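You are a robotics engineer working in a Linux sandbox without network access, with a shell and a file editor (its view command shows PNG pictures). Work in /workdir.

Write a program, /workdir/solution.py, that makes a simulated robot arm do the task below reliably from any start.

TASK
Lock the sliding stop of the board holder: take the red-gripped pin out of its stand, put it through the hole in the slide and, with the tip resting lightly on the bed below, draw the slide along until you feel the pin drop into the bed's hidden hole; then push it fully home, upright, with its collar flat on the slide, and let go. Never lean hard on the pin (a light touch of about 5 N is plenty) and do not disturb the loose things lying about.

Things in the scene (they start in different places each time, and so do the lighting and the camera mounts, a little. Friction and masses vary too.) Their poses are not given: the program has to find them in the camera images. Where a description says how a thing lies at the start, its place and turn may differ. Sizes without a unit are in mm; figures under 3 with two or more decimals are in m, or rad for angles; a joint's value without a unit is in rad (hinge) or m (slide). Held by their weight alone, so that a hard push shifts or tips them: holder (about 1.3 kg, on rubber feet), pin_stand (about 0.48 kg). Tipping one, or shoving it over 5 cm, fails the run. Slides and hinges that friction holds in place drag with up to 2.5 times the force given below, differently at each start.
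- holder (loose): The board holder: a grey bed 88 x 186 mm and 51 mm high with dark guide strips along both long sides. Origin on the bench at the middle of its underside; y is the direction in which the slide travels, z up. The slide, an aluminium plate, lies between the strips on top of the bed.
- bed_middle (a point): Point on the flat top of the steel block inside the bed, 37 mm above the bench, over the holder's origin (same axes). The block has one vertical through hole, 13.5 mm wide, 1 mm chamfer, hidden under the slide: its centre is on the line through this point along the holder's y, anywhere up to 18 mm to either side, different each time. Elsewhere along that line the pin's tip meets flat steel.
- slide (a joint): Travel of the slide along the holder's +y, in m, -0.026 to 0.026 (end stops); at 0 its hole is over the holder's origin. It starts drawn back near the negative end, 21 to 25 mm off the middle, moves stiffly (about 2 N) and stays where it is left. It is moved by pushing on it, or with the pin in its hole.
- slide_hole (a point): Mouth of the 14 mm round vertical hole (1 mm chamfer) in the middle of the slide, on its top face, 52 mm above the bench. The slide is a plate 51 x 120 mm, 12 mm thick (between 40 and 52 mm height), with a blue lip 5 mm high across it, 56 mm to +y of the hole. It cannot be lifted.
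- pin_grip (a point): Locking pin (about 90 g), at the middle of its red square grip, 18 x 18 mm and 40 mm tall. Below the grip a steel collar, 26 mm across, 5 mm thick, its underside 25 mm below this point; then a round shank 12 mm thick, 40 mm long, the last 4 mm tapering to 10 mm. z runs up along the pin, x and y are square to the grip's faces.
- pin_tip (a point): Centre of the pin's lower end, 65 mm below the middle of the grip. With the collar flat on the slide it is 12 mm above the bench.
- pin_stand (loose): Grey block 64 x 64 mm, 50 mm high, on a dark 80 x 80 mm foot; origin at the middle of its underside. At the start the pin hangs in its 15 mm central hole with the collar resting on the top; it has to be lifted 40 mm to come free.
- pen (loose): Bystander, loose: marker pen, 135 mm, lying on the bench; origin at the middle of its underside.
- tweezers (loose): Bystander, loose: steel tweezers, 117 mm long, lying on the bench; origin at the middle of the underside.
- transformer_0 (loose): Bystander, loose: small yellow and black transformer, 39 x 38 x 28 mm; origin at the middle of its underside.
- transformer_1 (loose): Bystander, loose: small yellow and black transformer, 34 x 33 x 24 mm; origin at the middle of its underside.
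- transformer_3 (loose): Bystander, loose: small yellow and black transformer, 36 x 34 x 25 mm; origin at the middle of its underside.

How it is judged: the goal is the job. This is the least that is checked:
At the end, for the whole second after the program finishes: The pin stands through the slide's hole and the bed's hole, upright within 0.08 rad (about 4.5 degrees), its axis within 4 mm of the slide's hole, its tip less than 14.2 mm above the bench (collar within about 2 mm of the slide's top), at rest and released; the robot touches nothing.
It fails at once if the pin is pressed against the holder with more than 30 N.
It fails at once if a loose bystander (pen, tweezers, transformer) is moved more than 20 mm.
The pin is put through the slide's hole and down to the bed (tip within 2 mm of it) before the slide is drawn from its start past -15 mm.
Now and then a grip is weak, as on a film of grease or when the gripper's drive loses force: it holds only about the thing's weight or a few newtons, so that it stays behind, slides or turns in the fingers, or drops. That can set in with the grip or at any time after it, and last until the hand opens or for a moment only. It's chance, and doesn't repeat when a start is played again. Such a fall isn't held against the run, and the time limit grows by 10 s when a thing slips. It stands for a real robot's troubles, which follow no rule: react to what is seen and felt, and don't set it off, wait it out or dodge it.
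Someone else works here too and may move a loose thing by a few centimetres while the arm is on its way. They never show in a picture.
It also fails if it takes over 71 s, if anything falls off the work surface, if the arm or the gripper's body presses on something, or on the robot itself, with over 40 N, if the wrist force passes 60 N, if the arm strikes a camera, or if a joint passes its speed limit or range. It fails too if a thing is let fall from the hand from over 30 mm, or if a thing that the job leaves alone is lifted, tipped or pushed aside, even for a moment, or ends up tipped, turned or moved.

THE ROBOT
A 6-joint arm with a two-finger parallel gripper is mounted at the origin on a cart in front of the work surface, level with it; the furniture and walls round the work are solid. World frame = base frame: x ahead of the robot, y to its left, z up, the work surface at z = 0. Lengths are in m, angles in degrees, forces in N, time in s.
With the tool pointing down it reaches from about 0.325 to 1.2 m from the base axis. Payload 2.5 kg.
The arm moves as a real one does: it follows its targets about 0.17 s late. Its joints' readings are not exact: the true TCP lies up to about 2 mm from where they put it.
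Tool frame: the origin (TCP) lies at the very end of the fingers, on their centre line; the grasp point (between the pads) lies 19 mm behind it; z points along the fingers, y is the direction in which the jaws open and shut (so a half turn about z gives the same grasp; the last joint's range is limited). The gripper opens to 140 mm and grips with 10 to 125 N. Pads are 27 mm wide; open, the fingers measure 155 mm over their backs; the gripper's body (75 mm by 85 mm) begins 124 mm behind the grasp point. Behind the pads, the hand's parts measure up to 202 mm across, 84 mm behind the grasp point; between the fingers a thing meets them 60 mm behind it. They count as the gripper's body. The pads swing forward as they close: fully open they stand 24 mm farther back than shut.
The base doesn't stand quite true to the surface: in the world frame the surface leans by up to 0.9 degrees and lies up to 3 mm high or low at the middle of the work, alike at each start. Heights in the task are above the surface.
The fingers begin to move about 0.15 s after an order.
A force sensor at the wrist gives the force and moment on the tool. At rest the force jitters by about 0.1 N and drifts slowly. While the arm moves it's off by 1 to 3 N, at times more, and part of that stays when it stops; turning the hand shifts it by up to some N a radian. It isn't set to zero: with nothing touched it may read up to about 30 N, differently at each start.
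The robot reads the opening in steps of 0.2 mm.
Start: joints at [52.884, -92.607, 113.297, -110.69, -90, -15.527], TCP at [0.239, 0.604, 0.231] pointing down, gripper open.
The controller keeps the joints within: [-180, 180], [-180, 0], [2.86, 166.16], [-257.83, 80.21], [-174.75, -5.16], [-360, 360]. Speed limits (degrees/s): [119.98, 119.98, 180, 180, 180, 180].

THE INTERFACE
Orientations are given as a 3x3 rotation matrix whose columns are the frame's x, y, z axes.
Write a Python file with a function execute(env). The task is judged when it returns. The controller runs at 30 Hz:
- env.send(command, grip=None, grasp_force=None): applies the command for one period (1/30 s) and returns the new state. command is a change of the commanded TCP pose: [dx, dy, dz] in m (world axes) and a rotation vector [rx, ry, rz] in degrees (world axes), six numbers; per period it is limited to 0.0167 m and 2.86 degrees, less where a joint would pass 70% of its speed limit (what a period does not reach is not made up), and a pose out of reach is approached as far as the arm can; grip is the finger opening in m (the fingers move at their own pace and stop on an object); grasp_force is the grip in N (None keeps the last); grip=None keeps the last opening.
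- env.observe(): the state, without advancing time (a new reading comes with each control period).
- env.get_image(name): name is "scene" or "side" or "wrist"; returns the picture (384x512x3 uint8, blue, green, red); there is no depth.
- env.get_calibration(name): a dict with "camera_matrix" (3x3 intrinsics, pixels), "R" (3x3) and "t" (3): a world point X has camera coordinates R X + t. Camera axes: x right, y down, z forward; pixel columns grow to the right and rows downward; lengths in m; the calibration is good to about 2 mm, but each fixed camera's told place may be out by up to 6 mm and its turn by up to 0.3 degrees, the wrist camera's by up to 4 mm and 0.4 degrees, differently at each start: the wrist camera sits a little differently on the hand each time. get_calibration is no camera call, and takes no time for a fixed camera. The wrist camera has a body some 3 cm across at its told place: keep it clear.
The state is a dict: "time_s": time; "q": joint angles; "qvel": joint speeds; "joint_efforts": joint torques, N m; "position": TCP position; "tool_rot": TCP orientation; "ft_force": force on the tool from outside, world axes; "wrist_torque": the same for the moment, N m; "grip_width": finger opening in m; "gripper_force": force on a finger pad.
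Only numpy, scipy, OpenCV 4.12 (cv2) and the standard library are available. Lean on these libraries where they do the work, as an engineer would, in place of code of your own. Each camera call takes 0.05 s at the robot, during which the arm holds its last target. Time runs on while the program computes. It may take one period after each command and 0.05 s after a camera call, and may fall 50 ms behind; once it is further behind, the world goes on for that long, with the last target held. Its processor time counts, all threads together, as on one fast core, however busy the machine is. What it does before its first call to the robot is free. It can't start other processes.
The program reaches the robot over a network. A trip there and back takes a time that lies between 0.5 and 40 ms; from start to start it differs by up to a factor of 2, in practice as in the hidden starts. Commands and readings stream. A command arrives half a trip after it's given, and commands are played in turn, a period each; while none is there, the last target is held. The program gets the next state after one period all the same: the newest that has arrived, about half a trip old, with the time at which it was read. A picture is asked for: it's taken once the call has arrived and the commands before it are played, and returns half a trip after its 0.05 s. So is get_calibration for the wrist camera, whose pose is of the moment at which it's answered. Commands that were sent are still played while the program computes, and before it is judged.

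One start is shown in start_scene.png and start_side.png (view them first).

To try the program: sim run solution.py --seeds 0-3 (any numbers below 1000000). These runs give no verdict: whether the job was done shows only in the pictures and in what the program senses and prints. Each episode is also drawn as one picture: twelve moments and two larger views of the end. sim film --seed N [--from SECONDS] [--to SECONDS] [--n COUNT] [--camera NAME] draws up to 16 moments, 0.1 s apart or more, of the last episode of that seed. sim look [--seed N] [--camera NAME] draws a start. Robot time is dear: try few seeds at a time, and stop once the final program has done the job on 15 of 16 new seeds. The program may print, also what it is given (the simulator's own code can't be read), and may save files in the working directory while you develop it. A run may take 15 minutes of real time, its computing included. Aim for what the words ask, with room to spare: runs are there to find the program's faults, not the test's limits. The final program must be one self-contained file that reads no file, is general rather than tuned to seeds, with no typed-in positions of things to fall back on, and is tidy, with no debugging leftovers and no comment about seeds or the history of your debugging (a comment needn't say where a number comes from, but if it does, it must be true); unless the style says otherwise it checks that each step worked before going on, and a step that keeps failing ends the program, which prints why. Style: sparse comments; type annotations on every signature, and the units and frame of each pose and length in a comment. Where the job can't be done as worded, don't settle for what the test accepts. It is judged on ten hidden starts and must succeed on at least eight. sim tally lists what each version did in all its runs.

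View /workdir/start_scene.png

View /workdir/start_side.png

```bash
cd /workdir; ls -la; sim --help; sim run --help; sim look --help; sim film --help; nproc; python3 -V
```

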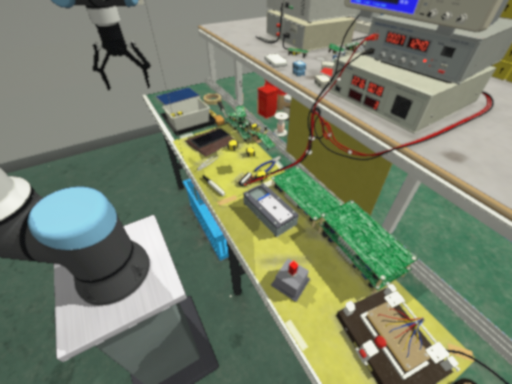

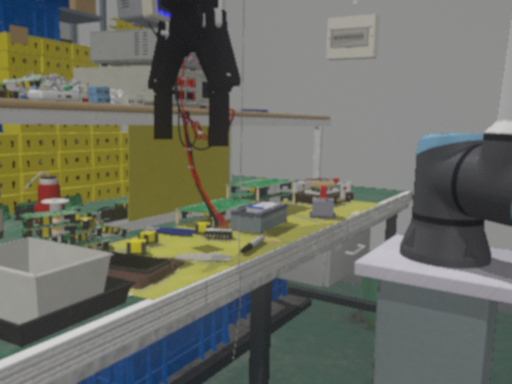

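```text
total 516
drwxr-xr-x  3 agent agent   4096 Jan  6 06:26 .
drwxr-xr-x 23 root  root    4096 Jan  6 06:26 ..
drwxr-xr-x  2 agent agent   4096 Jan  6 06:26 pics
-rw-r--r--  1 agent agent 253806 Jan  1  1970 start_scene.png
-rw-r--r--  1 agent agent 259561 Jan  1  1970 start_side.png
usage: sim [-h] {run,look,film,tally} ...

positional arguments:
  {run,look,film,tally}

options:
  -h, --help            show this help message and exit
usage: sim run [-h] [--seeds SEEDS] [--film] program

positional arguments:
  program

options:
  -h, --help     show this help message and exit
  --seeds SEEDS
  --film
usage: sim look [-h] [--seed SEED] [--camera CAMERA]

options:
  -h, --help       show this help message and exit
  --seed SEED
  --camera CAMERA
usage: sim film [-h] [--seed SEED] [--from START] [--to STOP] [--n N]
                [--camera CAMERA]

options:
  -h, --help       show this help message and exit
  --seed SEED
  --from START
  --to STOP
  --n N
  --camera CAMERA
4
Python 3.13.15
```

```bash
cd /workdir; for s in 0 1 2 3; do sim look --seed $s; done; sim look --seed 0 --camera wrist; ls pics
cat > probe.py <<'E'
import numpy as np, cv2
def execute(env):
    np.set_printoptions(precision=4, suppress=True)
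    s=env.observe(); print(s)
    for n in ("scene","side","wrist"):
        c=env.get_calibration(n); print(n,c); R=np.array(c['R']);t=np.array(c['t']); print('pos',-R.T@t)
        if n=='wrist':
            T=np.array(s['tool_rot']); print(T.T@(-R.T@t-s['position']), T.T@R.T)
        cv2.imwrite(n+'.png',env.get_image(n))
E
sim run probe.py --seeds 0
```

```text
picture: /workdir/pics/look_1.png
picture: /workdir/pics/look_2.png
picture: /workdir/pics/look_3.png
picture: /workdir/pics/look_4.png
picture: /workdir/pics/look_5.png
look_1.png
look_2.png
look_3.png
look_4.png
look_5.png
seed 0: ran (1.49 s)
  peaks (forces smoothed over 0.04 s; joint_speed as a share of its limit): {'wrist_N': 0.02, 'joint_speed': 0.0}
  printed:
    {'time_s': 0.0, 'q': array([  52.8828,  -92.6078,  113.2989, -110.6893,  -90.0003,  -15.5303]), 'qvel': array([ 0.0537, -0.0286, -0.12  , -0.0127, -0.0996,  0.0011]), 'joint_efforts': array([  0.3675, -39.8069, -44.7688,  -4.2908,   0.0142,   0.0084]), 'position': array([0.2392, 0.6044, 0.2312]), 'tool_rot': array([[ 0.3679,  0.9299, -0.    ],
           [ 0.9299, -0.3679, -0.    ],
           [-0.    , -0.    , -1.    ]]), 'ft_force': array([  3.8982,   7.5762, -12.6955]), 'wrist_torque': array([ 0.1849, -0.2295, -0.0793]), 'gripper_force': 0.0, 'grip_width': 0.13991900000000002}
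    scene {'camera_matrix': array([[268.326 ,   0.    , 258.7956],
           [  0.    , 268.326 , 187.1636],
           [  0.    ,   0.    ,   1.    ]]), 'R': array([[ 0.8657, -0.5003, -0.0134],
           [-0.3525, -0.5905, -0.726 ],
           [ 0.3553,  0.6332, -0.6876]]), 't': array([-0.4004,  0.2236,  0.7388])}
    pos [ 0.1629 -0.536   0.665 ]
    side {'camera_matrix': array([[501.1677,   0.    , 256.2152],
           [  0.    , 501.1677, 197.9935],
           [  0.    ,   0.    ,   1.    ]]), 'R': array([[-0.8533, -0.5212, -0.0167],
           [-0.0577,  0.1261, -0.9903],
           [ 0.5182, -0.8441, -0.1377]]), 't': array([0.4136, 0.0959, 1.1086])}
    pos [-0.2161  1.1392  0.2545]
    wrist {'camera_matrix': array([[284.0082,   0.    , 253.4672],
           [  0.    , 284.0082, 198.9536],
           [  0.    ,   0.    ,   1.    ]]), 'R': array([[ 0.93  , -0.3676, -0.0004],
           [-0.3601, -0.9113,  0.1999],
           [-0.0738, -0.1857, -0.9798]]), 't': array([-0.0057,  0.6113,  0.5902])}
    pos [0.269  0.6646 0.4561]
    [ 0.067   0.0056 -0.225 ] [[ 0.0003 -0.9798 -0.1998]
     [ 1.      0.0004 -0.0003]
     [ 0.0004 -0.1998  0.9798]]
1 run
```

View /workdir/pics/look_1.png

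View /workdir/pics/look_2.png

View /workdir/pics/look_3.png

View /workdir/pics/look_5.png

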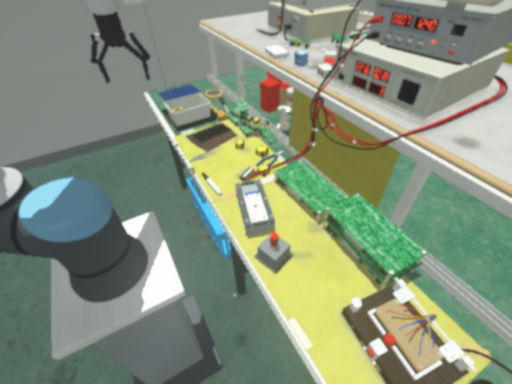

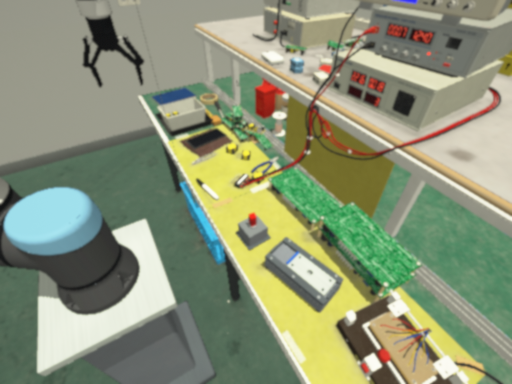

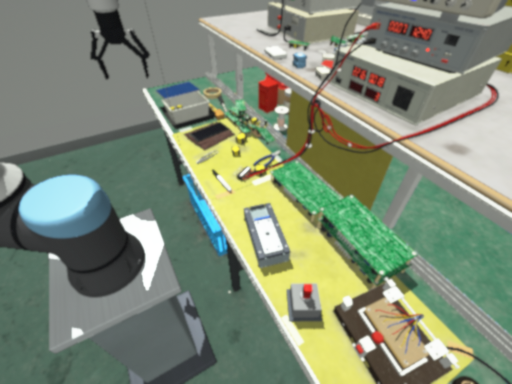

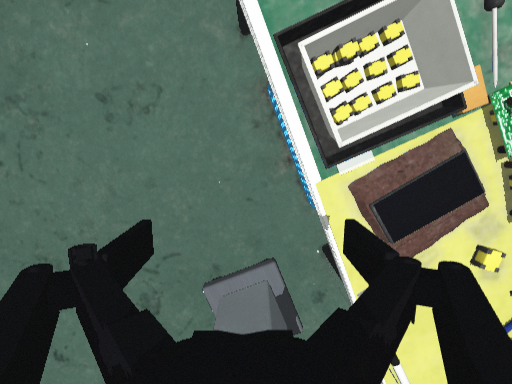

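```bash
cd /workdir; for s in $(seq 4 15); do sim look --seed $s; done >/dev/null; ls pics
cat > rect.py <<'E'
import numpy as np, cv2
K=np.array([[268.326,0,258.8],[0,268.326,187.16],[0,0,1]]);R=np.array([[ 0.8657, -0.5003, -0.0134],[-0.3525, -0.5905, -0.726 ],[ 0.3553,  0.6332, -0.6876]]);t=np.array([-0.4004,  0.2236,  0.7388])
def top(im,z=0.0,res=0.002):
    # col = x from .3...0.9 ; row = y from .7..-.6
    A=np.array([[res,0,0.3],[0,-res,0.6],[0,0,z]])
    H=K@(R@A+np.outer(t,[0,0,1]))
    o=cv2.warpPerspective(im,H,(int(.6/res),int(1.2/res)),flags=cv2.WARP_INVERSE_MAP|cv2.INTER_CUBIC)
    return o
o=top(cv2.imread('scene.png'),0,0.0012)
for x in np.arange(.3,.9,.1): cv2.line(o,(int((x-.3)/.0012),0),(int((x-.3)/.0012),1000),(0,0,0),1); cv2.putText(o,'%.1f'%x,(int((x-.3)/.0012),12),0,.4,(0,0,255))
for y in np.arange(-.5,.6,.1): cv2.line(o,(0,int((.6-y)/.0012)),(1000,int((.6-y)/.0012)),(0,0,0),1); cv2.putText(o,'%.1f'%y,(0,int((.6-y)/.0012)),0,.4,(0,0,255))
cv2.imwrite('t0.png',o)
ims=[top(cv2.imread(f'pics/look_{i}.png'),0,0.0025) for i in [1,2,3,4]+list(range(6,18))]
cv2.imwrite('t.png',np.vstack([np.hstack(ims[:8]),np.hstack(ims[8:])]))
E
python3 rect.py
```

View /workdir/t0.png

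View /workdir/t.png

```text
look_1.png
look_10.png
look_11.png
look_12.png
look_13.png
look_14.png
look_15.png
look_16.png
look_17.png
look_2.png
look_3.png
look_4.png
look_5.png
look_6.png
look_7.png
look_8.png
look_9.png
```

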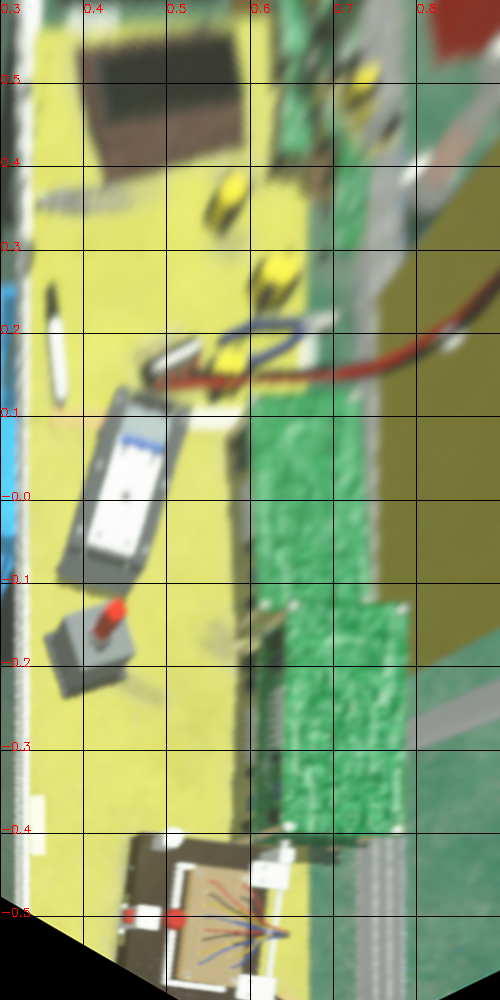

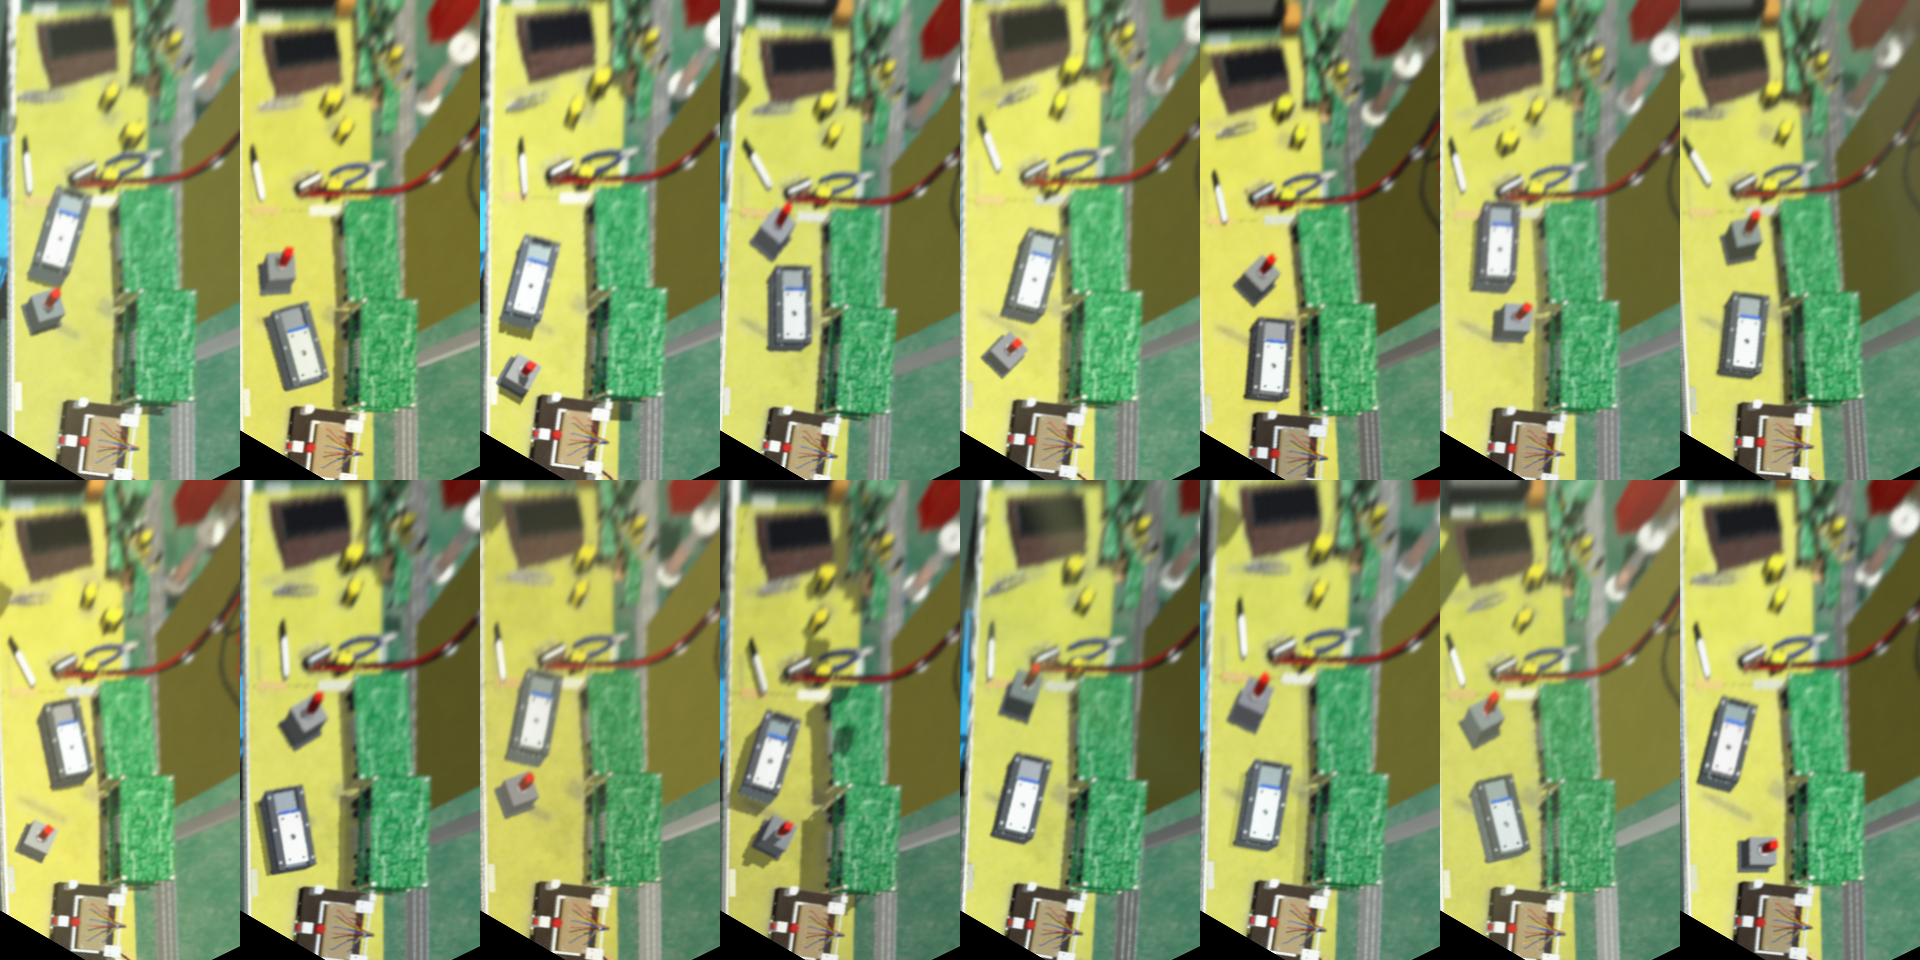

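```bash
cd /workdir; mkdir -p d; cat > probe.py <<'E'
import numpy as np, cv2, pickle
from scipy.spatial.transform import Rotation as Ro
def down(a):
    a=np.radians(a);c,s=np.cos(a),np.sin(a); return np.array([[c,s,0],[s,-c,0],[0,0,-1.]])
def execute(env):
    np.set_printoptions(precision=4, suppress=True)
    s=env.observe(); P=[np.array(s['position']),np.array(s['tool_rot'])]; D=[]
    def go(p,R,grip=None,v=0.3):
        d=np.array(p)-P[0]; r=Ro.from_matrix(R@P[1].T).as_rotvec(degrees=True)
        n=int(30*max(1.6*np.linalg.norm(d)/v,1.6*np.linalg.norm(r)/70,.5)); u=np.linspace(0,1,n+1); u=np.diff((1-np.cos(np.pi*u))/2)
        for k in u: env.send(np.r_[d*k,r*k],grip)
        P[0]=np.array(p);P[1]=R
        for i in range(15):
            s=env.send(np.zeros(6))
            if i%3==2: print(i,(s['position']-P[0])*1e3,end=';')
        print(s['time_s'],s['q'],s['ft_force'],s['grip_width'])
    def snap():
        im=env.get_image('wrist');c=env.get_calibration('wrist');D.append((im,c,env.observe()));cv2.imwrite(f'd/p{len(D)}.png',im)
    go([.40,-.15,.25],down(0),.06);snap()
    go([.40,-.19,.13],down(0));snap()
    go([.40,-.19,.13],down(30));snap()
    go([.43,-.03,.13],down(0));snap()
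    go([.43,-.03,.11],down(-15),.018);snap()
    pickle.dump(D,open('d/p.pkl','wb'))
E
sim run probe.py --seeds 0; python3 -c "
import cv2,numpy as np
I=[cv2.resize(cv2.imread(f'd/p{i}.png'),None,fx=2,fy=2,interpolation=cv2.INTER_CUBIC) for i in (1,2,3,5)]
cv2.imwrite('t.png',np.vstack([np.hstack(I[:2]),np.hstack(I[2:])]))"
```

View /workdir/t.png

```text
seed 0: ran (10.97 s)
  peaks (forces smoothed over 0.04 s; joint_speed as a share of its limit): {'wrist_N': 1.66, 'joint_speed': 0.48}
  printed:
    2 [-0.324   1.5513 -0.0351];5 [-0.1122  0.5075 -0.0163];8 [-0.0334  0.1865  0.0003];11 [0.0064 0.0695 0.0123];14 [-0.0044  0.0566  0.0161];4.6 [ -44.5864 -118.2416  129.4102 -101.1704  -89.9997  -44.5882] [  5.5858   6.0725 -12.8432] 0.059998
    2 [-0.0289  2.7071  7.6178];5 [-0.1347  0.9988  2.2776];8 [-0.0608  0.3373  0.7415];11 [-0.0139  0.1444  0.2324];14 [-0.0115  0.0268  0.0959];5.8417 [ -48.54   -111.0082  138.4046 -117.3969  -90.0035  -48.5368] [  5.6696   5.9012 -12.7327] 0.059998
    2 [0.0018 0.0116 0.0171];5 [ 0.0164 -0.0001  0.0478];8 [0.0086 0.0379 0.026 ];11 [-0.0026  0.0179  0.0113];14 [0.0099 0.0118 0.0231];7.0833 [ -48.5452 -111.003   138.4102 -117.4087  -89.9967  -78.5172] [  5.0838   7.0211 -12.7527] 0.059998
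    2 [-1.0458 -6.6342  0.0397];5 [-0.3409 -2.0698  0.0252];8 [-0.0813 -0.6124  0.0487];11 [-0.0051 -0.1531  0.049 ];14 [-0.0074 -0.0167  0.0056];8.525 [ -27.8024 -112.6279  139.309  -116.6818  -89.9989  -27.8184] [  5.4015   5.9827 -12.6967] 0.059998
    2 [-0.098   0.0866  2.0514];5 [-0.0595  0.0628  0.6762];8 [-0.0326  0.0334  0.212 ];11 [-0.001   0.0174  0.0781];14 [-0.0199  0.0338  0.0151];9.6 [ -27.7953 -111.2556  140.8353 -119.5783  -90.0005  -12.8102] [  5.6847   5.3683 -12.6152] 0.018091
seed 0 drawn, picture: /workdir/pics/film_2_0.png
1 run
```

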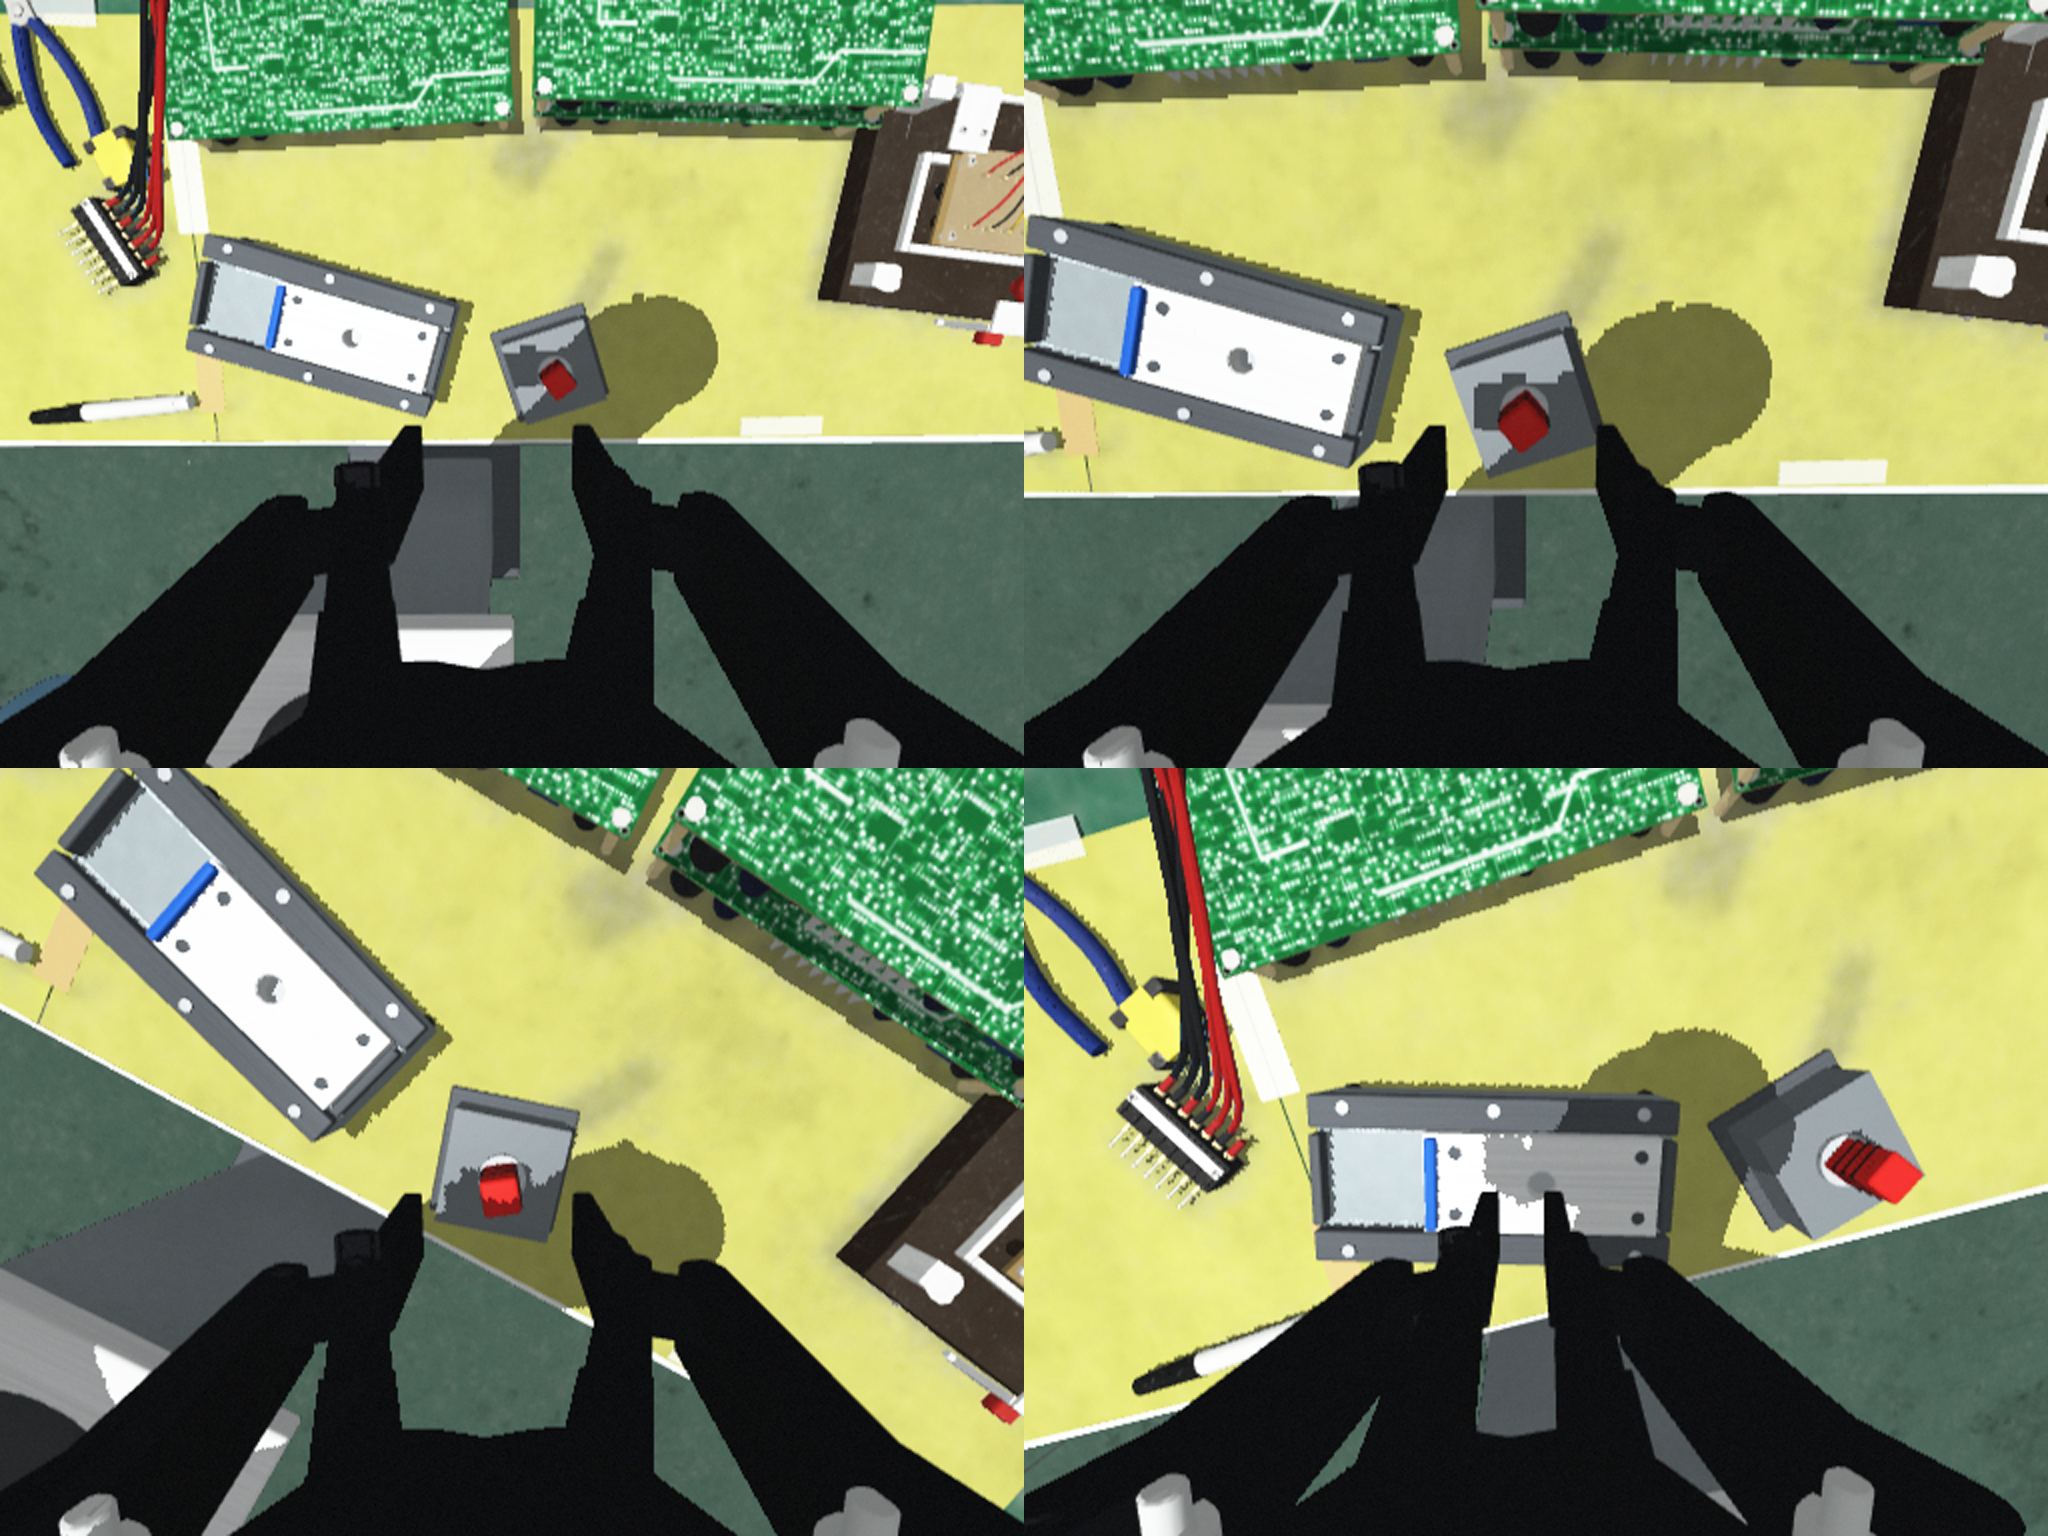

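```bash
cd /workdir; cat > r2.py <<'E'
import numpy as np, cv2, pickle
D=pickle.load(open('d/p.pkl','rb'))
def rect(im,c,o,yaw,w,h,res):
    cs,sn=np.cos(yaw),np.sin(yaw); ex=np.array([cs,sn,0]);ey=np.array([-sn,cs,0])
    A=np.c_[ey*res,ex*res,np.array(o)-ey*w/2-ex*h/2]
    H=c['camera_matrix']@(c['R']@A+np.outer(c['t'],[0,0,1]))
    return cv2.warpPerspective(im,H,(int(w/res),int(h/res)),flags=cv2.WARP_INVERSE_MAP|cv2.INTER_CUBIC)
o=[rect(im,c,[.437,-.02,.052],np.radians(-15),.22,.11,.00025) for im,c,s in D]
p=[rect(im,c,[.408,-.19,.095],0,.11,.11,.00025) for im,c,s in D]
cv2.imwrite('t.png',np.vstack([np.hstack([a,b]) for a,b in zip(o,p)][1:]))
E
python3 r2.py
```

View /workdir/t.png

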